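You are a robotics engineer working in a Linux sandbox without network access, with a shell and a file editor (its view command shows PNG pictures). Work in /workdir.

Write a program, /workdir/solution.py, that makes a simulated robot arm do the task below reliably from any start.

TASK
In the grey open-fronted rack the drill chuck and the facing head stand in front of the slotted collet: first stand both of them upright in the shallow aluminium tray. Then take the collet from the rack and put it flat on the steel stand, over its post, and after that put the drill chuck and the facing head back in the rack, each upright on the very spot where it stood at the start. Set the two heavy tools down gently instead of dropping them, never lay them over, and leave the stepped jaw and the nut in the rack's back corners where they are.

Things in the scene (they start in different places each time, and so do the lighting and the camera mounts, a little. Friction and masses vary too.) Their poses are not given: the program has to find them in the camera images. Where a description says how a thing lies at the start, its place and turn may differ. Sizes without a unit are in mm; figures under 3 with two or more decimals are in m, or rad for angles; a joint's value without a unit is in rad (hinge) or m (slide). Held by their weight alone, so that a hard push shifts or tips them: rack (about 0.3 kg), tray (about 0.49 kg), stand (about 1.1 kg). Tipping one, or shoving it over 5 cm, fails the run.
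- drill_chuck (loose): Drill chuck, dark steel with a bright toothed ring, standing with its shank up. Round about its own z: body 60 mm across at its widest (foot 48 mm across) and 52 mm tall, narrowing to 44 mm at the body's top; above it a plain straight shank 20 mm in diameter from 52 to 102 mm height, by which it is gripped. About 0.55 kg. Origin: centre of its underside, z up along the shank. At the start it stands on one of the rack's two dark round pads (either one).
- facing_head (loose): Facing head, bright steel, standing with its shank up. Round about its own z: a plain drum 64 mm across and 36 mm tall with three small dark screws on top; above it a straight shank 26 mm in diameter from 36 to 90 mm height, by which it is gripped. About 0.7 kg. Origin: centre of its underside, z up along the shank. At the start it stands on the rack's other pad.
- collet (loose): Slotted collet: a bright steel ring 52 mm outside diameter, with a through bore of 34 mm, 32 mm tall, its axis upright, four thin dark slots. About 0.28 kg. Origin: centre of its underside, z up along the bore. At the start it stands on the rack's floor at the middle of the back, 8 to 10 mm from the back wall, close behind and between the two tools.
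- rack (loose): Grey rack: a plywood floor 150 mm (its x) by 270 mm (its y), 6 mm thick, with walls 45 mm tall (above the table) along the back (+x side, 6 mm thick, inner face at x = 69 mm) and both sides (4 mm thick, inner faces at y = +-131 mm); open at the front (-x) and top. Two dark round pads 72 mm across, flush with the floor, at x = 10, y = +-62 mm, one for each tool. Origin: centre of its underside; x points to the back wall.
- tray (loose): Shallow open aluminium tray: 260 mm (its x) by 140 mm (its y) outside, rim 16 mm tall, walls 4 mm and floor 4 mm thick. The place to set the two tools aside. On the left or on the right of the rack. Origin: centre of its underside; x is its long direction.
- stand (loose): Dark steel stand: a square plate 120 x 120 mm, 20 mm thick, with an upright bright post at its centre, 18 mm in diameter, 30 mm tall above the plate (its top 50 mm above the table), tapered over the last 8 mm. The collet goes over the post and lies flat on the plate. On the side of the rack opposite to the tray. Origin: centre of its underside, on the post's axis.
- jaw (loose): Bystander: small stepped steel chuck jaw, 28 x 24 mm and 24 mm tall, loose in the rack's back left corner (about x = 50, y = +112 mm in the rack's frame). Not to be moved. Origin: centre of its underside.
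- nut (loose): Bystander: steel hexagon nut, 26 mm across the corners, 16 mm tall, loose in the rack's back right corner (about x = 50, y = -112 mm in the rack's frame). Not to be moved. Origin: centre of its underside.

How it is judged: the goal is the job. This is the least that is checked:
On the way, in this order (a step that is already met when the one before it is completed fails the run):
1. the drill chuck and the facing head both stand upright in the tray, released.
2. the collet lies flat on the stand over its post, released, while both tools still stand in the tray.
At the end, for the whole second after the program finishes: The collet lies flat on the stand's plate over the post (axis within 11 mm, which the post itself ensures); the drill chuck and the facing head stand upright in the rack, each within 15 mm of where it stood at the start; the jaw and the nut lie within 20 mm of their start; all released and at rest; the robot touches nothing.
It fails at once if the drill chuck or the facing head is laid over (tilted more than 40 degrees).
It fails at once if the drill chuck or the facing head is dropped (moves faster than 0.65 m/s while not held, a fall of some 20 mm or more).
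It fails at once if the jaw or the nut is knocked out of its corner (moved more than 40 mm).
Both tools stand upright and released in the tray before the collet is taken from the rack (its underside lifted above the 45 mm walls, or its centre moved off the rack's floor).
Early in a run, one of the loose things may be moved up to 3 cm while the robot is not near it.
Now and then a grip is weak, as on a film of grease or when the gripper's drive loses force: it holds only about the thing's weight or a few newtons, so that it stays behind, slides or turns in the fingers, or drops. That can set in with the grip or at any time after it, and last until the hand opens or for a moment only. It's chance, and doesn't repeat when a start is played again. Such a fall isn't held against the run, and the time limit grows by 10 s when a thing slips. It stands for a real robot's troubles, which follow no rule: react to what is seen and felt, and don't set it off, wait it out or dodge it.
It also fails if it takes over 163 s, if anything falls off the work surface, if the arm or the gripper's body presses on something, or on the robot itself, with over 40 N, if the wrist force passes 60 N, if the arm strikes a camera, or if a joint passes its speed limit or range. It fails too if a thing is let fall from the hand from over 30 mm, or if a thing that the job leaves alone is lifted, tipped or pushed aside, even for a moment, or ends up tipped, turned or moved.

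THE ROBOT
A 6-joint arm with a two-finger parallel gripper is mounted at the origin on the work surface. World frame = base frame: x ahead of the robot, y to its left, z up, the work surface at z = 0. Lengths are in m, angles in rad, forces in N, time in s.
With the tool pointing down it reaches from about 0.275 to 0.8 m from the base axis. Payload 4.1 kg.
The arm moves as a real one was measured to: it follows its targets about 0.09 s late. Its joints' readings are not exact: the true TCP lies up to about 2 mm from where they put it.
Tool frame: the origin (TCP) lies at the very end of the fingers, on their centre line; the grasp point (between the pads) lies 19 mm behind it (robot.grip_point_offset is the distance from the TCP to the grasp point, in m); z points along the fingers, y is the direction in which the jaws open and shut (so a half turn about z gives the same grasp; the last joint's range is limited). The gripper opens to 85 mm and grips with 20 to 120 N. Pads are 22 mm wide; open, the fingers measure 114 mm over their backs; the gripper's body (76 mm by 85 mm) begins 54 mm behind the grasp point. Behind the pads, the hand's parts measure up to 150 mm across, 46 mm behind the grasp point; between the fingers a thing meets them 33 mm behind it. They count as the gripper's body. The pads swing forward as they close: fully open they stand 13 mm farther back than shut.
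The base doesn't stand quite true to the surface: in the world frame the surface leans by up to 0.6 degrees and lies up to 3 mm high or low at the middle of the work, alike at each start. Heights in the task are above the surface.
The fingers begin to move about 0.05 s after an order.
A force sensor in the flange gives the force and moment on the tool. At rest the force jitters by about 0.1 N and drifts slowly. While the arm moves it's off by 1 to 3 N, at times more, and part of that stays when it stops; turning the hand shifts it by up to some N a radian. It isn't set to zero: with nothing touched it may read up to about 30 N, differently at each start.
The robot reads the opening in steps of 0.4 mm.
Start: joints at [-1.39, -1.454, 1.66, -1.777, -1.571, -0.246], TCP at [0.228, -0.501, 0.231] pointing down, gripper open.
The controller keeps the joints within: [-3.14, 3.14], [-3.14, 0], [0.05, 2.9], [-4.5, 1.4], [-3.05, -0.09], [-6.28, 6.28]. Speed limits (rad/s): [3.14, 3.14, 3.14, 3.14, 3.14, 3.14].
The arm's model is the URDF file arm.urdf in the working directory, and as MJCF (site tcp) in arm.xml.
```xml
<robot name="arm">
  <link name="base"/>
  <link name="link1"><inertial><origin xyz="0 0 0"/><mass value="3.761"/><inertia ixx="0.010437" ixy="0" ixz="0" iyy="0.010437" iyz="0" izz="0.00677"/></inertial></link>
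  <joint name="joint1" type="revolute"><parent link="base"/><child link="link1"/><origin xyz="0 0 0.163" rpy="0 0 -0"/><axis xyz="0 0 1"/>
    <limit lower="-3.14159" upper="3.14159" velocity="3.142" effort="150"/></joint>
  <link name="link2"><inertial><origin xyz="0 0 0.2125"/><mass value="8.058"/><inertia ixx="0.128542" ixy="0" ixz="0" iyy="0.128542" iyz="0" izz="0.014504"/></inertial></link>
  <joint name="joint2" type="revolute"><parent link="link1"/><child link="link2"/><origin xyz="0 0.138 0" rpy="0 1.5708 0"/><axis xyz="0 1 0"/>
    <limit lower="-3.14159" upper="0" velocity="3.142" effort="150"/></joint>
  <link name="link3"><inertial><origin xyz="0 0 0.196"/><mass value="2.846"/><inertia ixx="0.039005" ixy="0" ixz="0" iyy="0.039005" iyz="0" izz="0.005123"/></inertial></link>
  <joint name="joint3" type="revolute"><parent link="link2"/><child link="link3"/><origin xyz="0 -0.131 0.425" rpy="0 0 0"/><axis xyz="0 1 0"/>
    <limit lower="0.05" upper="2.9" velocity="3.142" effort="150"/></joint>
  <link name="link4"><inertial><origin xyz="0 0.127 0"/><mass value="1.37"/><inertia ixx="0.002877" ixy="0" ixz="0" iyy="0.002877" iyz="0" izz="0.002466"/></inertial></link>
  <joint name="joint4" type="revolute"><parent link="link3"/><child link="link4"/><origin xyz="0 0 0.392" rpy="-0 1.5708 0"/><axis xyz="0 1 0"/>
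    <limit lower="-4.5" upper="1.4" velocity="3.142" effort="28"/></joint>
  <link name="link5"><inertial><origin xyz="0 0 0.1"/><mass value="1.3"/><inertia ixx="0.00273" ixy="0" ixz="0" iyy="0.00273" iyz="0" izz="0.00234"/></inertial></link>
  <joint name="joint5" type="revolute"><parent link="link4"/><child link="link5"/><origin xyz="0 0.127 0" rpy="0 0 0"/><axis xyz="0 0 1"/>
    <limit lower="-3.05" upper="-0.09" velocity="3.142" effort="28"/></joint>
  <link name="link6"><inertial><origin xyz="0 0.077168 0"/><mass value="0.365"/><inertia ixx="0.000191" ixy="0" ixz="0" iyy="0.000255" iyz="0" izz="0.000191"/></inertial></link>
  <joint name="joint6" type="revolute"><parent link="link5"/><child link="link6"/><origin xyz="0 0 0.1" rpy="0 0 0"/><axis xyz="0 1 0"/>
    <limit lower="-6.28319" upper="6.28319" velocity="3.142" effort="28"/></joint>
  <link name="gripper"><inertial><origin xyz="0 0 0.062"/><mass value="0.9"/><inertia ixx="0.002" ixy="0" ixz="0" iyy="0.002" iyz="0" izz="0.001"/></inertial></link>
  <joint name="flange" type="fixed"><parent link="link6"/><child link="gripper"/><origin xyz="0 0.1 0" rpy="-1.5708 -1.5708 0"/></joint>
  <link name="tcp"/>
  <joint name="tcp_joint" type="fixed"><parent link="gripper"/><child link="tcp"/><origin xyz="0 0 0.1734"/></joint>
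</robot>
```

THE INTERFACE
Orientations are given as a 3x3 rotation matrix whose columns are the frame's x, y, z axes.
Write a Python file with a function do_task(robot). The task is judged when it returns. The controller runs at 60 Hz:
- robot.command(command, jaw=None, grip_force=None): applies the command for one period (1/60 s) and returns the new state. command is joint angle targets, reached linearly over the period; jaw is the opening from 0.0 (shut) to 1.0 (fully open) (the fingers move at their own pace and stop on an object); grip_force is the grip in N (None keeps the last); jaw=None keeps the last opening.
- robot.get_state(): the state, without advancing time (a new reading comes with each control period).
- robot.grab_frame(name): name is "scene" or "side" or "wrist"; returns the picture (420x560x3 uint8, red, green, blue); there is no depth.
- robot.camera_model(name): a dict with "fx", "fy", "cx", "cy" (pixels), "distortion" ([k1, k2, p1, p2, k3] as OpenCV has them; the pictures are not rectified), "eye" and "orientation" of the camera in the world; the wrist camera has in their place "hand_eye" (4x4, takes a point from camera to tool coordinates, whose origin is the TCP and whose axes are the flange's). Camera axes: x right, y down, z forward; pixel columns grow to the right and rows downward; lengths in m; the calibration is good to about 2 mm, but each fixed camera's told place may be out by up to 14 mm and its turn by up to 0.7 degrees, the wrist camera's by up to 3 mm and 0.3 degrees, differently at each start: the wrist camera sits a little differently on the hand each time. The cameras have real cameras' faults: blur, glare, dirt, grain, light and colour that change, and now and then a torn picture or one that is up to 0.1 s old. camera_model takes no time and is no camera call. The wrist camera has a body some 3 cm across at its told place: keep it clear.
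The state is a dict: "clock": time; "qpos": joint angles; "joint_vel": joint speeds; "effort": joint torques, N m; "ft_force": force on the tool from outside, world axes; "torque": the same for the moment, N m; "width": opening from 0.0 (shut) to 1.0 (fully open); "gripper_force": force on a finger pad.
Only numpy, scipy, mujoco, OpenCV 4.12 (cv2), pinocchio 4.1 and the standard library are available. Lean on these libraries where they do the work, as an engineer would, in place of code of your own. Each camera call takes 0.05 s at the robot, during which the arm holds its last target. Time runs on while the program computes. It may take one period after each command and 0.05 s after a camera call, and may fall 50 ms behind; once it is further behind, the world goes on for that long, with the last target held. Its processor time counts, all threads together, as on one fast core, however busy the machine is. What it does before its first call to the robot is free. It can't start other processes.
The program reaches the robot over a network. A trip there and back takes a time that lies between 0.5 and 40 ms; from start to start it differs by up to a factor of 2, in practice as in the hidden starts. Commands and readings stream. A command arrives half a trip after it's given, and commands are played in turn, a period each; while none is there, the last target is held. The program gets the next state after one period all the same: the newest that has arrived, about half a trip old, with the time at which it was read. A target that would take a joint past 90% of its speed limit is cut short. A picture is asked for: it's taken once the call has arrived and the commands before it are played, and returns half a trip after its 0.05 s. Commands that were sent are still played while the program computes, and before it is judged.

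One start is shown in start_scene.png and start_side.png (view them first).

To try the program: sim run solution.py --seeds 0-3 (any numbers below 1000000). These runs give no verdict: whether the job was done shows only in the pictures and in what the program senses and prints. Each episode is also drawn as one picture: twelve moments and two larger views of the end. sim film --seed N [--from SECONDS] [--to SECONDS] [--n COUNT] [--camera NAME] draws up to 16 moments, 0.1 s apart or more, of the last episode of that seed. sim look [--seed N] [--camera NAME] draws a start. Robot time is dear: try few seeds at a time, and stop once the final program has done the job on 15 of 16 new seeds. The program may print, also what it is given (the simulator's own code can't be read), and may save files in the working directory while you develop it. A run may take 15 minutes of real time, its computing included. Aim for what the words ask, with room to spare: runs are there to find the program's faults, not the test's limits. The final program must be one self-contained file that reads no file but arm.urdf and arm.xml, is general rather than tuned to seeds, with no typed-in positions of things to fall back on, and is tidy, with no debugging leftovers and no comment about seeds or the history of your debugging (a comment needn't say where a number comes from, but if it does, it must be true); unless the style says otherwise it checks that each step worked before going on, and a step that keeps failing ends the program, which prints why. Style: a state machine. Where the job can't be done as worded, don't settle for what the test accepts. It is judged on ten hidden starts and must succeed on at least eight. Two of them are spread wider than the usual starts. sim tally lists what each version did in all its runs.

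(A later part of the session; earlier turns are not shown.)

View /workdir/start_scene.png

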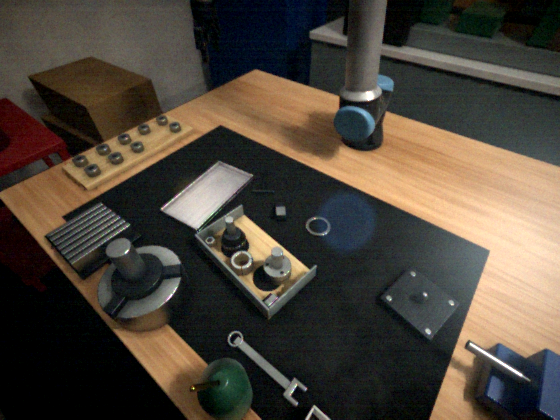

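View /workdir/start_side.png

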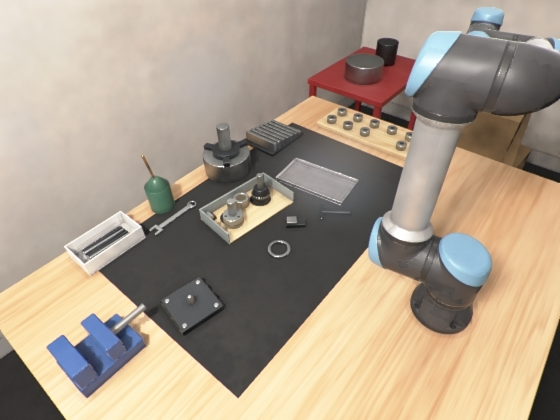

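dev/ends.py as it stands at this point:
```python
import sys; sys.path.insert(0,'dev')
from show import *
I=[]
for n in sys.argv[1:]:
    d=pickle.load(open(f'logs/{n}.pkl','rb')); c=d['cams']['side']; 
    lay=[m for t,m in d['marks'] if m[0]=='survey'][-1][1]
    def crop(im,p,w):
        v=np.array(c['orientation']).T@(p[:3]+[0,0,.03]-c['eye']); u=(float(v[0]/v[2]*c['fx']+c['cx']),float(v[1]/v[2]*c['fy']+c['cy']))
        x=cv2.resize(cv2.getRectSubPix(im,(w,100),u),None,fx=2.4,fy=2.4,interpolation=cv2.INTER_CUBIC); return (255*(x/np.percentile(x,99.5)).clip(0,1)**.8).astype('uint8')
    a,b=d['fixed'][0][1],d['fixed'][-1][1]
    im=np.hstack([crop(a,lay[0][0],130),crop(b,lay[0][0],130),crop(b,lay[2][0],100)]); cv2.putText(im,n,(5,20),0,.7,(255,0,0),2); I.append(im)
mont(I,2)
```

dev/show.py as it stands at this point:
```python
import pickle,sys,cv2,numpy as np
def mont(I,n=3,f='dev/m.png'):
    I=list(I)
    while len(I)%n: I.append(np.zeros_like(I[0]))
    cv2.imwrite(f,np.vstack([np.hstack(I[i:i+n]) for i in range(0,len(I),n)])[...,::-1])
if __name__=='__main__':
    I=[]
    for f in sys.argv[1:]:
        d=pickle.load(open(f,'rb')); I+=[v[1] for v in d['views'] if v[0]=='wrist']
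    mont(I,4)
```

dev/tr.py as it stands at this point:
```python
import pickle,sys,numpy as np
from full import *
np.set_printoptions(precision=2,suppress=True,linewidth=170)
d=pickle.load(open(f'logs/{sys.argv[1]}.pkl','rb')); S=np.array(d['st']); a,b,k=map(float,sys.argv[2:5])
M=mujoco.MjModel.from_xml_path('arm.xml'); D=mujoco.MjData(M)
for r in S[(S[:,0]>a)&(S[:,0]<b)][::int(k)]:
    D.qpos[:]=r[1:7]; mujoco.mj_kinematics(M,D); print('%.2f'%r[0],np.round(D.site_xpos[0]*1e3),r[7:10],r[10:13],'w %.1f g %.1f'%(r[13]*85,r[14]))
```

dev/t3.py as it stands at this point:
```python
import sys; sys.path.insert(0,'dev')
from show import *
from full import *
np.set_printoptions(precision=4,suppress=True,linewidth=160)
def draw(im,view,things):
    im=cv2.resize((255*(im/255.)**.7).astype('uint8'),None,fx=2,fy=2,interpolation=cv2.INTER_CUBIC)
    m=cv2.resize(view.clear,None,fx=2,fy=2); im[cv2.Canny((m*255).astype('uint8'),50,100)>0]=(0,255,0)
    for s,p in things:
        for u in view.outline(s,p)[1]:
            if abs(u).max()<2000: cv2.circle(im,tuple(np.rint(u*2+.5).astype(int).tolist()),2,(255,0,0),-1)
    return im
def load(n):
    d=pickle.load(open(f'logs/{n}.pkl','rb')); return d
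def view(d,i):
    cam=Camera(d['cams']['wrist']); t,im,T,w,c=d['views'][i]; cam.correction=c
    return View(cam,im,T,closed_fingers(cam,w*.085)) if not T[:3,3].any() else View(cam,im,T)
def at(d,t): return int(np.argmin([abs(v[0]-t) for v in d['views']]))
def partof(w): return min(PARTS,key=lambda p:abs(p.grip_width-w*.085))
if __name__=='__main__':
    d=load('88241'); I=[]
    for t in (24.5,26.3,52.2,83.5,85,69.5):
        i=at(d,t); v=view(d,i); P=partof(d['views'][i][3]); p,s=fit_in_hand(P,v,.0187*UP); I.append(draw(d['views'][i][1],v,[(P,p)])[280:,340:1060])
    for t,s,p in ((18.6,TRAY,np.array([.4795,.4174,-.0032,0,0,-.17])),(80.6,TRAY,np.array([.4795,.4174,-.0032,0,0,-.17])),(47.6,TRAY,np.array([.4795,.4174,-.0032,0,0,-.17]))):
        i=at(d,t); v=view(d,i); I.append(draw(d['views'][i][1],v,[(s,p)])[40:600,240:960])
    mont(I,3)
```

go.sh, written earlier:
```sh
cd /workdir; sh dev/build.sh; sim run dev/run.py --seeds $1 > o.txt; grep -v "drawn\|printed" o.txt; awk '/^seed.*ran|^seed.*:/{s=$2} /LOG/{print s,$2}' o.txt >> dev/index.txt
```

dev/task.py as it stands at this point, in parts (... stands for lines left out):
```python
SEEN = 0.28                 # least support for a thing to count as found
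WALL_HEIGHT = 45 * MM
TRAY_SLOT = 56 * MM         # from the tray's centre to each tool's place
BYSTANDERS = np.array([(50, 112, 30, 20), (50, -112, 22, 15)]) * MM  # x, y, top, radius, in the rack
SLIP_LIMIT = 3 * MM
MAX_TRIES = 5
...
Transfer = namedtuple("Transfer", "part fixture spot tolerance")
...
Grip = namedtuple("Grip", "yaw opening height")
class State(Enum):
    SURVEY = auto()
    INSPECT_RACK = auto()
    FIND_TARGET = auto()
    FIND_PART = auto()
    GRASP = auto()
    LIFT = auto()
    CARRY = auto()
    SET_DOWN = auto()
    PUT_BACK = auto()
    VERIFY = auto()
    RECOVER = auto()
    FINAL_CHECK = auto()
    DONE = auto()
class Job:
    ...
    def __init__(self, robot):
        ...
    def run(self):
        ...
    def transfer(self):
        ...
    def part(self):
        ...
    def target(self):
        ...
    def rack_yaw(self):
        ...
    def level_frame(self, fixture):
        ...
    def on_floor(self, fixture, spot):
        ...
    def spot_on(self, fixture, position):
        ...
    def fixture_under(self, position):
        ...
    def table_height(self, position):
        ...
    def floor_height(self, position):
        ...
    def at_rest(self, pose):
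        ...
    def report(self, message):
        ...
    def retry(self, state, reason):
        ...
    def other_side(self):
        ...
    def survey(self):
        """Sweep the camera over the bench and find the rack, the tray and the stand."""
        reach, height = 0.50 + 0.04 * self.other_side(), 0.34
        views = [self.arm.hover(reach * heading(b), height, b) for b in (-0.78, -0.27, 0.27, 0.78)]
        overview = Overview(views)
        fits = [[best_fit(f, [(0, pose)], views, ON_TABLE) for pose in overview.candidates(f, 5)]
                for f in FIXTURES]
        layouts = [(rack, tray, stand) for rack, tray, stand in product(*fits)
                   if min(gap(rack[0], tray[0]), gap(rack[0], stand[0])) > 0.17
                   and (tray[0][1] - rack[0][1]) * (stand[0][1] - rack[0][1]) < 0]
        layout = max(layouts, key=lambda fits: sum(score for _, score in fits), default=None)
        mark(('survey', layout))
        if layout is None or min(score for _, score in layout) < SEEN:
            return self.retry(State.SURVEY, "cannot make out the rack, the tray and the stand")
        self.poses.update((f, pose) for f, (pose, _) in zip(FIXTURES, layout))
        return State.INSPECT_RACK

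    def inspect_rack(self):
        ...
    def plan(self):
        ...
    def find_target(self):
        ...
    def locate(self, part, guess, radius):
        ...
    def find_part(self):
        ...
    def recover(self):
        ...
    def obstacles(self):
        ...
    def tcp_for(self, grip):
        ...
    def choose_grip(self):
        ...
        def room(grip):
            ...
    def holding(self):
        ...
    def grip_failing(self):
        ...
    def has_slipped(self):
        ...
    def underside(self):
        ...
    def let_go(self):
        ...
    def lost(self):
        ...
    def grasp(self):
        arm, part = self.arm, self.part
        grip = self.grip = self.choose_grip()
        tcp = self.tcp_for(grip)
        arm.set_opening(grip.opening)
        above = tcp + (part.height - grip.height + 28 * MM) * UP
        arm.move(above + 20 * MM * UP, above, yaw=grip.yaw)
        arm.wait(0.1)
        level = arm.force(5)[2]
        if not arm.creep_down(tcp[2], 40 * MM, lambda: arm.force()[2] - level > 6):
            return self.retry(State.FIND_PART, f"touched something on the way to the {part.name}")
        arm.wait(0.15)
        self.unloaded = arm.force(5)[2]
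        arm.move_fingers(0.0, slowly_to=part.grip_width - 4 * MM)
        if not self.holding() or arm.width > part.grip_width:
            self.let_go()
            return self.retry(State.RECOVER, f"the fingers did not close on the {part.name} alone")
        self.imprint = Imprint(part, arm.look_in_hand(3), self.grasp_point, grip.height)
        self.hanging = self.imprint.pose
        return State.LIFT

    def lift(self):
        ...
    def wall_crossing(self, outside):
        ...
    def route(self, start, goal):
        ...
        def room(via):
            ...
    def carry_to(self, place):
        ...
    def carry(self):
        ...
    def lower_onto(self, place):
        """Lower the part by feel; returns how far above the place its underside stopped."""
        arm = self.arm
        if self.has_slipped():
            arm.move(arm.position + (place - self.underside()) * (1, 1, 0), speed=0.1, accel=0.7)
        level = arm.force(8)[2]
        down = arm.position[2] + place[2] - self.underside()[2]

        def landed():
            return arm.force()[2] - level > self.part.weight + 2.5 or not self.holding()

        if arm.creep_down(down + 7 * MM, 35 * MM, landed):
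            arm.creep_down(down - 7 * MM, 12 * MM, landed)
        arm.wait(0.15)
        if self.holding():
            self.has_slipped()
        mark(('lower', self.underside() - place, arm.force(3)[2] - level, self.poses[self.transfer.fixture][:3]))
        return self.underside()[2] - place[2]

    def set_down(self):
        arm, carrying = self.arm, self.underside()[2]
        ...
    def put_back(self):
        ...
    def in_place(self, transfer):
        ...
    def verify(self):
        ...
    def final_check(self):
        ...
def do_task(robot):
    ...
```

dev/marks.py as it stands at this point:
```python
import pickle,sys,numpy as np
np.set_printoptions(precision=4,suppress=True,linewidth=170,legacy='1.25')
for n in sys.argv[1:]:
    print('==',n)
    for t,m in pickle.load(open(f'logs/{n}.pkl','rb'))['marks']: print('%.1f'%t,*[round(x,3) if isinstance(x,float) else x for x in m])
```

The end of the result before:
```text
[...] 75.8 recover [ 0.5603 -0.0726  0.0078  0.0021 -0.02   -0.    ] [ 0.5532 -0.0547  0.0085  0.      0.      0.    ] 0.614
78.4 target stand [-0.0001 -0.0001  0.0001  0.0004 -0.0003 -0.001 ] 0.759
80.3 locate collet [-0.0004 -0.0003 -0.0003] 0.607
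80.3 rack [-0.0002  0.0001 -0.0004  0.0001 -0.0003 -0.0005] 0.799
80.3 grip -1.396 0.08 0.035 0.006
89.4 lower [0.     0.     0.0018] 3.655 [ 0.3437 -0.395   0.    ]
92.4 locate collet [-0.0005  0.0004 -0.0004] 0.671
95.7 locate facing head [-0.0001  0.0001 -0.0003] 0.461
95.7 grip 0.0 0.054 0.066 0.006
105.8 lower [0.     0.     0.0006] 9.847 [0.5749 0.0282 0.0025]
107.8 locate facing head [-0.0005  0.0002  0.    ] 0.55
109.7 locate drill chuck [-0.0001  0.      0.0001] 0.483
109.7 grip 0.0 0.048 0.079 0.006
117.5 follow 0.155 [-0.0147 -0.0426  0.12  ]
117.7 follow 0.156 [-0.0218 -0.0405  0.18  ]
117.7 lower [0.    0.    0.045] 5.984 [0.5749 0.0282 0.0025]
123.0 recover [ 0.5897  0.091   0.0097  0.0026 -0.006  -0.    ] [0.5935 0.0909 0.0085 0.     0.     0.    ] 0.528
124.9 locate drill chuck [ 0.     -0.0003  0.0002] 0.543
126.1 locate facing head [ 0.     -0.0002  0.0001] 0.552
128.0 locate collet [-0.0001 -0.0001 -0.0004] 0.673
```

```bash
cd /workdir; python3 - <<'E'
s=open('dev/task.py').read()
a=s.index("        down = arm.position[2] + place[2]"); b=s.index("        arm.wait(0.15)\n        if self.holding():")
s=s[:a]+'''
        def landed():
            return arm.force()[2] - level > self.part.weight + 2.5 or not self.holding()

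        arm.creep_down(place[2] - self.hanging[2] + 7 * MM, 35 * MM, landed)
        if self.holding():
            arm.creep_down(place[2] - self.imprint.pose[2] - 9 * MM, 12 * MM, landed)
'''+s[b:]
s=s.replace("0.50 + 0.04 * self.other_side()","0.50 + 0.08 * self.other_side()")
open('dev/task.py','w').write(s)
E
sh dev/go.sh 10-15;  python3 dev/marks.py $(grep LOG o.txt | awk '{print $2}') | grep "==\|survey\|inspect\|plan\|target\|recover\|lower"; python3 dev/ends.py $(grep LOG o.txt | awk '{print $2}')
```

View /workdir/dev/m.png

```text
seed 10: ran (103.92 s, 6.01 s of it while the program computed)
  peaks (forces smoothed over 0.04 s; joint_speed as a share of its limit): {'wrist_N': 8.83, 'joint_speed': 0.68}
    [ 34.2 s] the facing head is in its place on the tray, 0.3 mm off
    [ 49.0 s] the drill chuck is in its place on the tray, 0.5 mm off
    [ 57.1 s] the grip on the collet is slipping
    [ 70.6 s] the collet is in its place on the stand, 0.8 mm off
    [ 85.7 s] the drill chuck is in its place on the rack, 0.8 mm off
    [ 99.9 s] the facing head is in its place on the rack, 0.3 mm off
    [102.5 s] done
    LOG 17289
seed 11: ran (94.88 s, 5.51 s of it while the program computed)
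  peaks (forces smoothed over 0.04 s; joint_speed as a share of its limit): {'wrist_N': 9.82, 'joint_speed': 0.68}
    [ 32.9 s] the drill chuck is in its place on the tray, 0.8 mm off
    [ 46.6 s] the facing head is in its place on the tray, 1.2 mm off
    [ 62.7 s] the collet is in its place on the stand, 0.5 mm off
    [ 77.5 s] the facing head is in its place on the rack, 0.8 mm off
    [ 90.7 s] the drill chuck is in its place on the rack, 0.7 mm off
    [ 93.5 s] done
    LOG 19789
seed 12: ran (99.19 s, 5.42 s of it while the program computed)
  peaks (forces smoothed over 0.04 s; joint_speed as a share of its limit): {'wrist_N': 9.9, 'joint_speed': 0.69}
    [ 34.2 s] the facing head is in its place on the tray, 0.1 mm off
    [ 49.1 s] the drill chuck is in its place on the tray, 0.0 mm off
    [ 65.5 s] the collet is in its place on the stand, 0.9 mm off
    [ 80.8 s] the drill chuck is in its place on the rack, 0.7 mm off
    [ 95.0 s] the facing head is in its place on the rack, 0.6 mm off
    [ 97.8 s] done
    LOG 36808
seed 13: ran (95.47 s, 5.36 s of it while the program computed)
  peaks (forces smoothed over 0.04 s; joint_speed as a share of its limit): {'wrist_N': 9.32, 'joint_speed': 0.69}
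    [ 33.5 s] the facing head is in its place on the tray, 0.8 mm off
    [ 48.1 s] the drill chuck is in its place on the tray, 0.2 mm off
    [ 63.0 s] the collet is in its place on the stand, 0.4 mm off
    [ 77.9 s] the drill chuck is in its place on the rack, 0.6 mm off
    [ 91.5 s] the facing head is in its place on the rack, 0.3 mm off
    [ 94.0 s] done
    LOG 89912
seed 14: ran (95.67 s, 5.46 s of it while the program computed)
  peaks (forces smoothed over 0.04 s; joint_speed as a share of its limit): {'wrist_N': 9.54, 'joint_speed': 0.68}
    [ 32.7 s] the facing head is in its place on the tray, 0.2 mm off
    [ 46.9 s] the drill chuck is in its place on the tray, 0.3 mm off
    [ 62.8 s] the collet is in its place on the stand, 0.4 mm off
    [ 78.0 s] the drill chuck is in its place on the rack, 0.3 mm off
    [ 91.6 s] the facing head is in its place on the rack, 0.4 mm off
    [ 94.3 s] done
    LOG 52078
seed 15: ran (95.14 s, 5.55 s of it while the program computed)
  peaks (forces smoothed over 0.04 s; joint_speed as a share of its limit): {'wrist_N': 10.54, 'joint_speed': 0.68}
    [ 33.5 s] the drill chuck is in its place on the tray, 0.3 mm off
    [ 47.5 s] the facing head is in its place on the tray, 0.3 mm off
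    [ 62.5 s] the collet is in its place on the stand, 0.6 mm off
    [ 77.4 s] the facing head is in its place on the rack, 0.6 mm off
    [ 91.1 s] the drill chuck is in its place on the rack, 0.4 mm off
    [ 93.7 s] done
    LOG 81170
6 run
== 17289
7.6 survey ((array([ 0.5935,  0.0518,  0.0022,  0.0019, -0.0006, -0.3755]), 0.6204143907681243), (array([ 0.4963, -0.3679,  0.0013, -0.0016, -0.    ,  0.1418]), 0.5951519750405695), (array([ 0.4265,  0.3135, -0.0019,  0.0005, -0.0006, -0.153 ]), 0.5729559907541543))
16.1 inspect 0.609 [0.5564610172802156, 0.5292784639231736, 0.5510531398448358]
16.1 plan [('facing head', (-0.056, 0.0)), ('drill chuck', (0.056, 0.0)), ('collet', (0.0, 0.0)), ('drill chuck', array([-0.0173,  0.0614])), ('facing head', array([-0.019 , -0.0476]))] [ 0.0345 -0.0018] [ 0.0007 -0.002   0.      0.0018  0.0031  0.0007]
20.0 target tray [ 0.0012  0.0022 -0.0031  0.0001 -0.0004  0.0003] 0.747
32.2 lower [ 0.      0.     -0.0011] 6.692 [ 0.4976 -0.3658 -0.0029]
47.1 lower [0.     0.     0.0001] 6.488 [ 0.4976 -0.3658 -0.0029]
51.9 target stand [-0.0028  0.0004  0.0007 -0.0001 -0.001  -0.0026] 0.754
57.5 lower [0.     0.     0.0004] 0.688 [0.4237 0.3139 0.0002]
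68.5 lower [0.     0.     0.0014] 3.317 [0.4237 0.3139 0.0002]
83.8 lower [0.     0.     0.0005] 6.987 [ 0.5923  0.0527 -0.0002]
97.9 lower [0.     0.     0.0006] 6.498 [ 0.5923  0.0527 -0.0002]
== 19789
7.6 survey ((array([ 0.6223, -0.0421, -0.0001, -0.0015, -0.0025, -0.4524]), 0.7012392884445215), (array([ 0.5572,  0.3124,  0.002 ,  0.0011, -0.0015, -0.1487]), 0.5792479497418787), (array([ 0.4231, -0.3878, -0.0047, -0.0011, -0.0011,  0.0129]), 0.6701284190594462))
16.3 inspect 0.609 [0.575285523055276, 0.5382395034623779, 0.5583907344266508]
16.3 plan [('drill chuck', (-0.056, 0.0)), ('facing head', (0.056, 0.0)), ('collet', (0.0, 0.0)), ('facing head', array([-0.0124, -0.0518])), ('drill chuck', array([-0.0132,  0.056 ]))] [0.0334 0.0003] [-0.001  -0.0028  0.      0.0018 -0.0037 -0.0011]
19.6 target tray [ 0.0026 -0.0036  0.0002  0.      0.0003  0.0046] 0.655
30.9 lower [ 0.      0.     -0.0012] 4.524 [0.5598 0.3087 0.003 ]
44.6 lower [0.    0.    0.002] 8.991 [0.5598 0.3087 0.003 ]
49.5 target stand [-0.0044 -0.0001  0.0003  0.0002 -0.0008  0.0027] 0.756
60.6 lower [0.     0.     0.0012] 4.161 [ 0.4187 -0.3878 -0.0032]
75.5 lower [0.     0.     0.0009] 10.667 [ 0.6188 -0.0458 -0.0001]
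88.8 lower [0.     0.     0.0026] 5.67 [ 0.6188 -0.0458 -0.0001]
== 36808
7.6 survey ((array([ 0.6486,  0.0822,  0.0065, -0.001 ,  0.0016, -0.1814]), 0.6747849887368818), (array([ 0.4377, -0.312 ,  0.0025, -0.0006, -0.0013, -0.1523]), 0.6237916429762028), (array([ 0.431 ,  0.4164,  0.0034,  0.0012, -0.0001,  0.0399]), 0.6450460009732941))
16.2 inspect 0.759 [0.5762520668469899, 0.5279036538811075, 0.5534261923642734]
16.2 plan [('facing head', (-0.056, 0.0)), ('drill chuck', (0.056, 0.0)), ('collet', (0.0, 0.0)), ('drill chuck', array([0.0005, 0.0681])), ('facing head', array([-0.0233, -0.0413]))] [0.0348 0.0033] [-0.0006  0.0002 -0.      0.0004  0.0021  0.0009]
19.9 target tray [0.0007 0.0002 0.0002 0.0003 0.0001 0.0007] 0.714
32.2 lower [ 0.      0.     -0.0015] 9.883 [ 0.4384 -0.3118  0.0009]
47.2 lower [ 0.      0.     -0.0003] 6.973 [ 0.4384 -0.3118  0.0009]
52.2 target stand [-0.0003  0.0008  0.0016 -0.0002 -0.0001  0.0056] 0.85
63.4 lower [0.     0.     0.0005] 3.876 [0.4307 0.4172 0.0055]
78.9 lower [0.     0.     0.0005] 7.104 [0.6498 0.0816 0.0047]
93.0 lower [0.     0.     0.0004] 8.454 [0.6498 0.0816 0.0047]
== 89912
7.6 survey ((array([ 0.6475,  0.0829,  0.0038,  0.0004, -0.002 , -0.3299]), 0.7686592811792947), (array([ 0.4963, -0.312 ,  0.0007,  0.0001, -0.0019, -0.1976]), 0.6690144052936463), (array([ 0.4914,  0.3059,  0.0036, -0.0004, -0.0001,  0.3184]), 0.753809681944847))
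16.1 inspect 0.53 [0.5364278419597756, 0.5679742687523541, 0.5449353639269426]
16.1 plan [('facing head', (-0.056, 0.0)), ('drill chuck', (0.056, 0.0)), ('collet', (0.0, 0.0)), ('drill chuck', array([-0.0334,  0.0568])), ('facing head', array([-0.0171, -0.0705]))] [0.0341 0.0038] [-0.0013 -0.0003  0.     -0.0006 -0.0035 -0.0008]
19.8 target tray [-0.0012 -0.0027  0.0009  0.0006  0.0012  0.0019] 0.764
31.5 lower [ 0.      0.     -0.0007] 10.338 [ 0.4951 -0.3147  0.0008]
46.2 lower [ 0.      0.     -0.0001] 7.863 [ 0.4951 -0.3147  0.0008]
50.8 target stand [ 0.0023 -0.002  -0.0006 -0.0003  0.0003 -0.0009] 0.8
61.0 lower [0.     0.     0.0014] 3.777 [0.4937 0.3038 0.0043]
75.9 lower [0.     0.     0.0005] 8.505 [0.6491 0.0801 0.0039]
89.5 lower [0.     0.     0.0006] 9.974 [0.6491 0.0801 0.0039]
== 52078
7.6 survey ((array([ 0.5994, -0.0247,  0.001 , -0.0015, -0.0013,  0.2324]), 0.6949206796678269), (array([ 0.4884,  0.3448,  0.0016,  0.0012, -0.0011,  0.0889]), 0.6361969815809797), (array([ 0.5176, -0.39  ,  0.0004, -0.0001, -0.0006, -0.4319]), 0.4563470736223967))
16.1 inspect 0.668 [0.5806688556364417, 0.5420657443595641, 0.6326584553871386]
16.1 plan [('facing head', (-0.056, 0.0)), ('drill chuck', (0.056, 0.0)), ('collet', (0.0, 0.0)), ('drill chuck', array([-0.025 , -0.0725])), ('facing head', array([-0.0135,  0.0433]))] [0.0347 0.0003] [-0.0013 -0.0015 -0.      0.001   0.0012  0.0007]
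19.3 target tray [ 0.0022 -0.0007  0.0005  0.0002  0.0009 -0.0001] 0.711
30.8 lower [0.     0.     0.0005] 10.008 [0.4906 0.3441 0.0041]
45.0 lower [0.     0.     0.0015] 6.996 [0.4906 0.3441 0.0041]
49.9 target stand [-0.0017  0.0001 -0.0037 -0.0001 -0.0001 -0.0014] 0.812
60.7 lower [0.     0.     0.0026] 2.803 [ 0.5159 -0.3899 -0.0007]
76.0 lower [0.     0.     0.0004] 8.471 [ 0.5976 -0.0249  0.0015]
89.6 lower [0.     0.     0.0021] 11.449 [ 0.5976 -0.0249  0.0015]
== 81170
7.6 survey ((array([ 0.5615, -0.0233,  0.0009,  0.0067, -0.0029, -0.4184]), 0.6011566008622785), (array([ 0.3774,  0.3362, -0.    ,  0.0018, -0.    , -0.0604]), 0.5489764966692963), (array([ 0.4187, -0.3172, -0.0027, -0.0001, -0.    ,  0.3485]), 0.6099798654833881))
16.2 inspect 0.541 [0.5456360484602265, 0.48610522736875283, 0.6139808686566035]
16.2 plan [('drill chuck', (-0.056, 0.0)), ('facing head', (0.056, 0.0)), ('collet', (0.0, 0.0)), ('facing head', array([-0.0282, -0.0666])), ('drill chuck', array([-0.001 ,  0.0653]))] [ 0.0351 -0.0005] [0.0019 0.0005 0.     0.005  0.002  0.0001]
19.5 target tray [ 0.0022  0.0007  0.004  -0.0003 -0.0004  0.0014] 0.675
31.5 lower [ 0.      0.     -0.0013] 5.863 [0.3796 0.3368 0.0051]
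45.5 lower [0.     0.     0.0024] 8.893 [0.3796 0.3368 0.0051]
50.1 target stand [ 0.0002  0.0037  0.0001 -0.     -0.     -0.0013] 0.749
60.4 lower [0.    0.    0.003] 4.294 [ 0.4189 -0.3135  0.0004]
75.4 lower [0.     0.     0.0007] 11.234 [ 0.5598 -0.0202  0.0028]
89.2 lower [0.     0.     0.0029] 7.58 [ 0.5598 -0.0202  0.0028]
```

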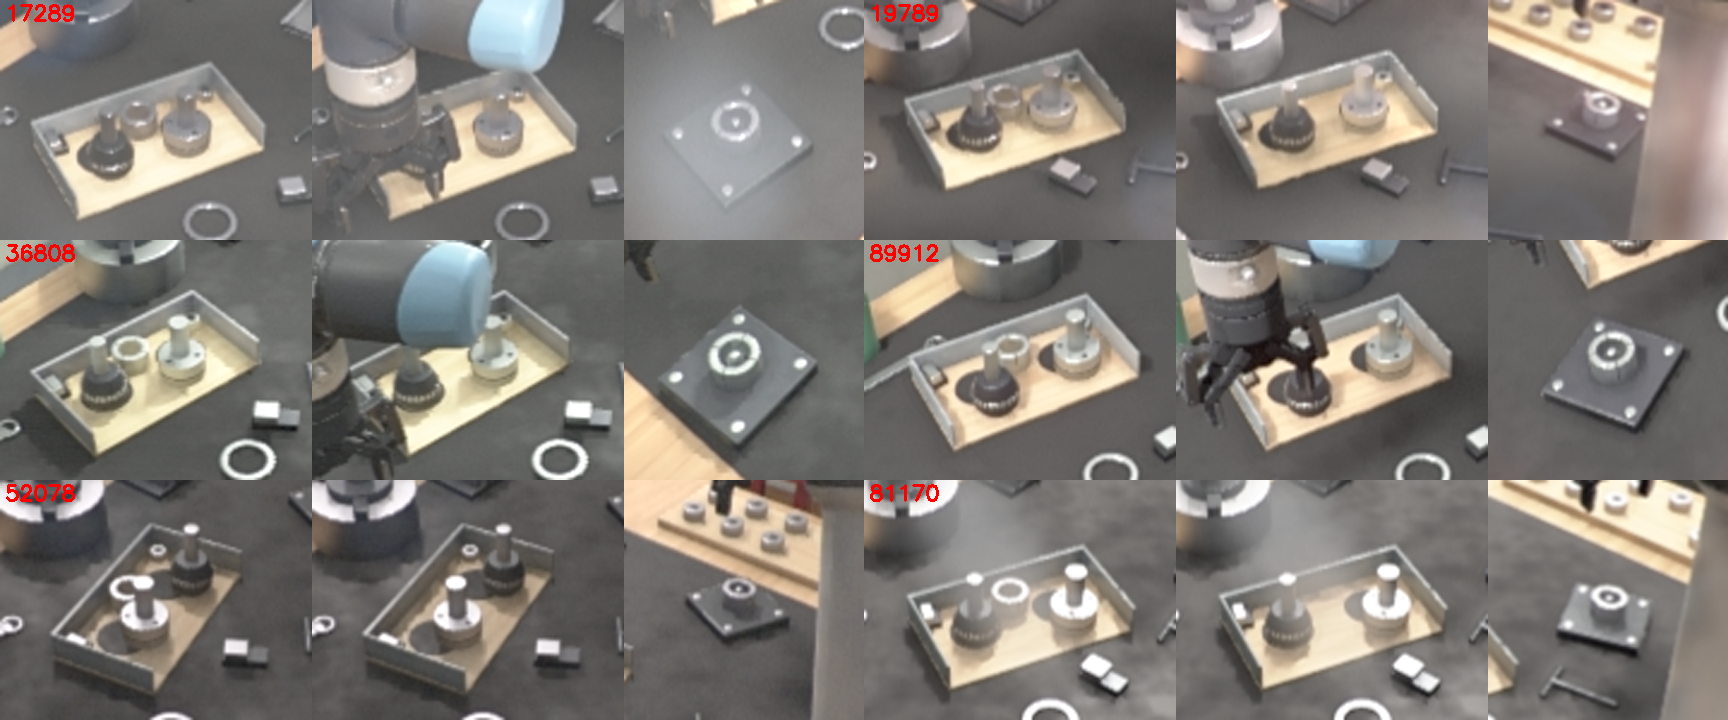

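```bash
cd /workdir; cat > dev/diff.py <<'E'
import sys,glob; sys.path.insert(0,'dev')
from show import *
I=[]
for n in sys.argv[1:]:
    d=pickle.load(open(f'logs/{n}.pkl','rb'))
    a,b=[cv2.cvtColor(x[0],cv2.COLOR_RGB2GRAY).astype('f') for x in (d['fixed'][0],d['fixed'][-1])]
    a,b=[np.sqrt(x/x[100:400,100:500].mean()) for x in (a,b)]
    im=(np.dstack([a,b,b])*130).clip(0,255).astype('uint8')[110:390,110:510].copy(); im=cv2.resize(im,None,fx=1.35,fy=1.35); cv2.putText(im,n,(5,20),0,.7,(255,255,0),2); I.append(im)
mont(I,4)
E
python3 dev/diff.py $(ls logs/*.pkl | sed 's/.*\///;s/.pkl//'); python3 dev/tr.py 17289 56.0 57.5 5
cat > dev/t6.py <<'E'
from t3 import *
import glob
for f in sorted(glob.glob('logs/*.pkl')):
    d=load(f[5:10]); V=[view(d,i) for i in range(4)]; o=Overview(V); out=[]
    R=None
    for F in FIXTURES:
        c=[best_fit(F,[(0,p)],V,ON_TABLE) for p in o.candidates(F,5)]
        if R is not None: c=[x for x in c if gap(x[0],R)>.17]
        b=max(c,key=lambda x:x[1]); R=b[0] if R is None else R
        out.append('%s %.2f / %.2f'%(F.name,b[1],max([x[1] for x in c if gap(x[0],b[0])>.06]+[0])))
    print(f,*out,sep='   ')
E
cd dev; OMP_NUM_THREADS=1 python3 t6.py
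```

View /workdir/dev/m.png

```text
56.01 [624.  39.  12.] [5.03 9.02 5.62] [-0.09 -0.1   0.22] w 65.4 g 0.0
56.09 [624.  39.  12.] [4.71 8.8  6.07] [-0.08 -0.1   0.2 ] w 61.9 g 0.0
56.17 [624.  39.  12.] [4.92 8.78 5.79] [-0.08 -0.1   0.21] w 58.0 g 0.0
56.26 [624.  39.  12.] [4.58 8.98 5.55] [-0.09 -0.1   0.21] w 54.5 g 0.0
56.34 [625.  39.  12.] [ 2.84  8.85 14.33] [0.09 0.55 0.19] w 51.4 g 32.4
56.42 [625.  39.  13.] [ 3.24  8.97 12.48] [0.09 0.3  0.21] w 49.8 g 81.4
56.51 [625.  39.  13.] [ 3.18  8.96 11.01] [0.09 0.13 0.25] w 49.0 g 77.1
56.59 [625.  39.  13.] [ 3.86  8.98 10.26] [0.06 0.1  0.24] w 49.0 g 76.0
56.86 [625.  39.  12.] [4.39 8.83 8.92] [ 0.07 -0.05  0.22] w 49.8 g 44.2
56.94 [625.  39.  12.] [5.15 9.13 6.36] [ 0.05 -0.33  0.2 ] w 49.8 g 44.1
57.02 [624.  39.  13.] [5.18 8.69 3.32] [-0.06 -0.12  0.19] w 49.4 g 43.6
57.17 [624.  39.  13.] [5.04 8.94 2.91] [-0.09 -0.09  0.21] w 49.4 g 43.5
57.26 [624.  39.  13.] [4.07 8.81 7.03] [-0.01  0.15  0.21] w 49.8 g 44.0
57.34 [624.  39.  12.] [3.98 8.69 9.2 ] [-0.05  0.06  0.23] w 49.8 g 44.7
57.42 [624.  39.  12.] [5.32 8.69 3.76] [-0.08 -0.17  0.21] w 49.4 g 44.0
logs/09749.pkl   rack 0.66 / 0.28   tray 0.59 / 0.00   stand 0.69 / 0.27
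logs/14233.pkl   rack 0.75 / 0.22   tray 0.59 / 0.21   stand 0.78 / 0.25
logs/17289.pkl   rack 0.62 / 0.19   tray 0.60 / 0.00   stand 0.57 / 0.24
logs/19789.pkl   rack 0.70 / 0.24   tray 0.58 / 0.13   stand 0.67 / 0.27
logs/21566.pkl   rack 0.61 / 0.28   tray 0.53 / 0.22   stand 0.63 / 0.28
logs/36808.pkl   rack 0.67 / 0.21   tray 0.62 / 0.26   stand 0.65 / 0.31
logs/39361.pkl   rack 0.65 / 0.23   tray 0.42 / 0.19   stand 0.57 / 0.28
logs/52078.pkl   rack 0.69 / 0.22   tray 0.64 / 0.48   stand 0.46 / 0.36
logs/54529.pkl   rack 0.72 / 0.41   tray 0.66 / 0.19   stand 0.65 / 0.30
logs/67794.pkl   rack 0.73 / 0.24   tray 0.56 / 0.24   stand 0.71 / 0.24
logs/72667.pkl   rack 0.68 / 0.23   tray 0.48 / 0.00   stand 0.67 / 0.29
logs/81170.pkl   rack 0.60 / 0.30   tray 0.55 / 0.21   stand 0.61 / 0.29
logs/88241.pkl   rack 0.74 / 0.33   tray 0.56 / 0.27   stand 0.66 / 0.29
logs/89912.pkl   rack 0.77 / 0.24   tray 0.67 / 0.18   stand 0.75 / 0.32
```

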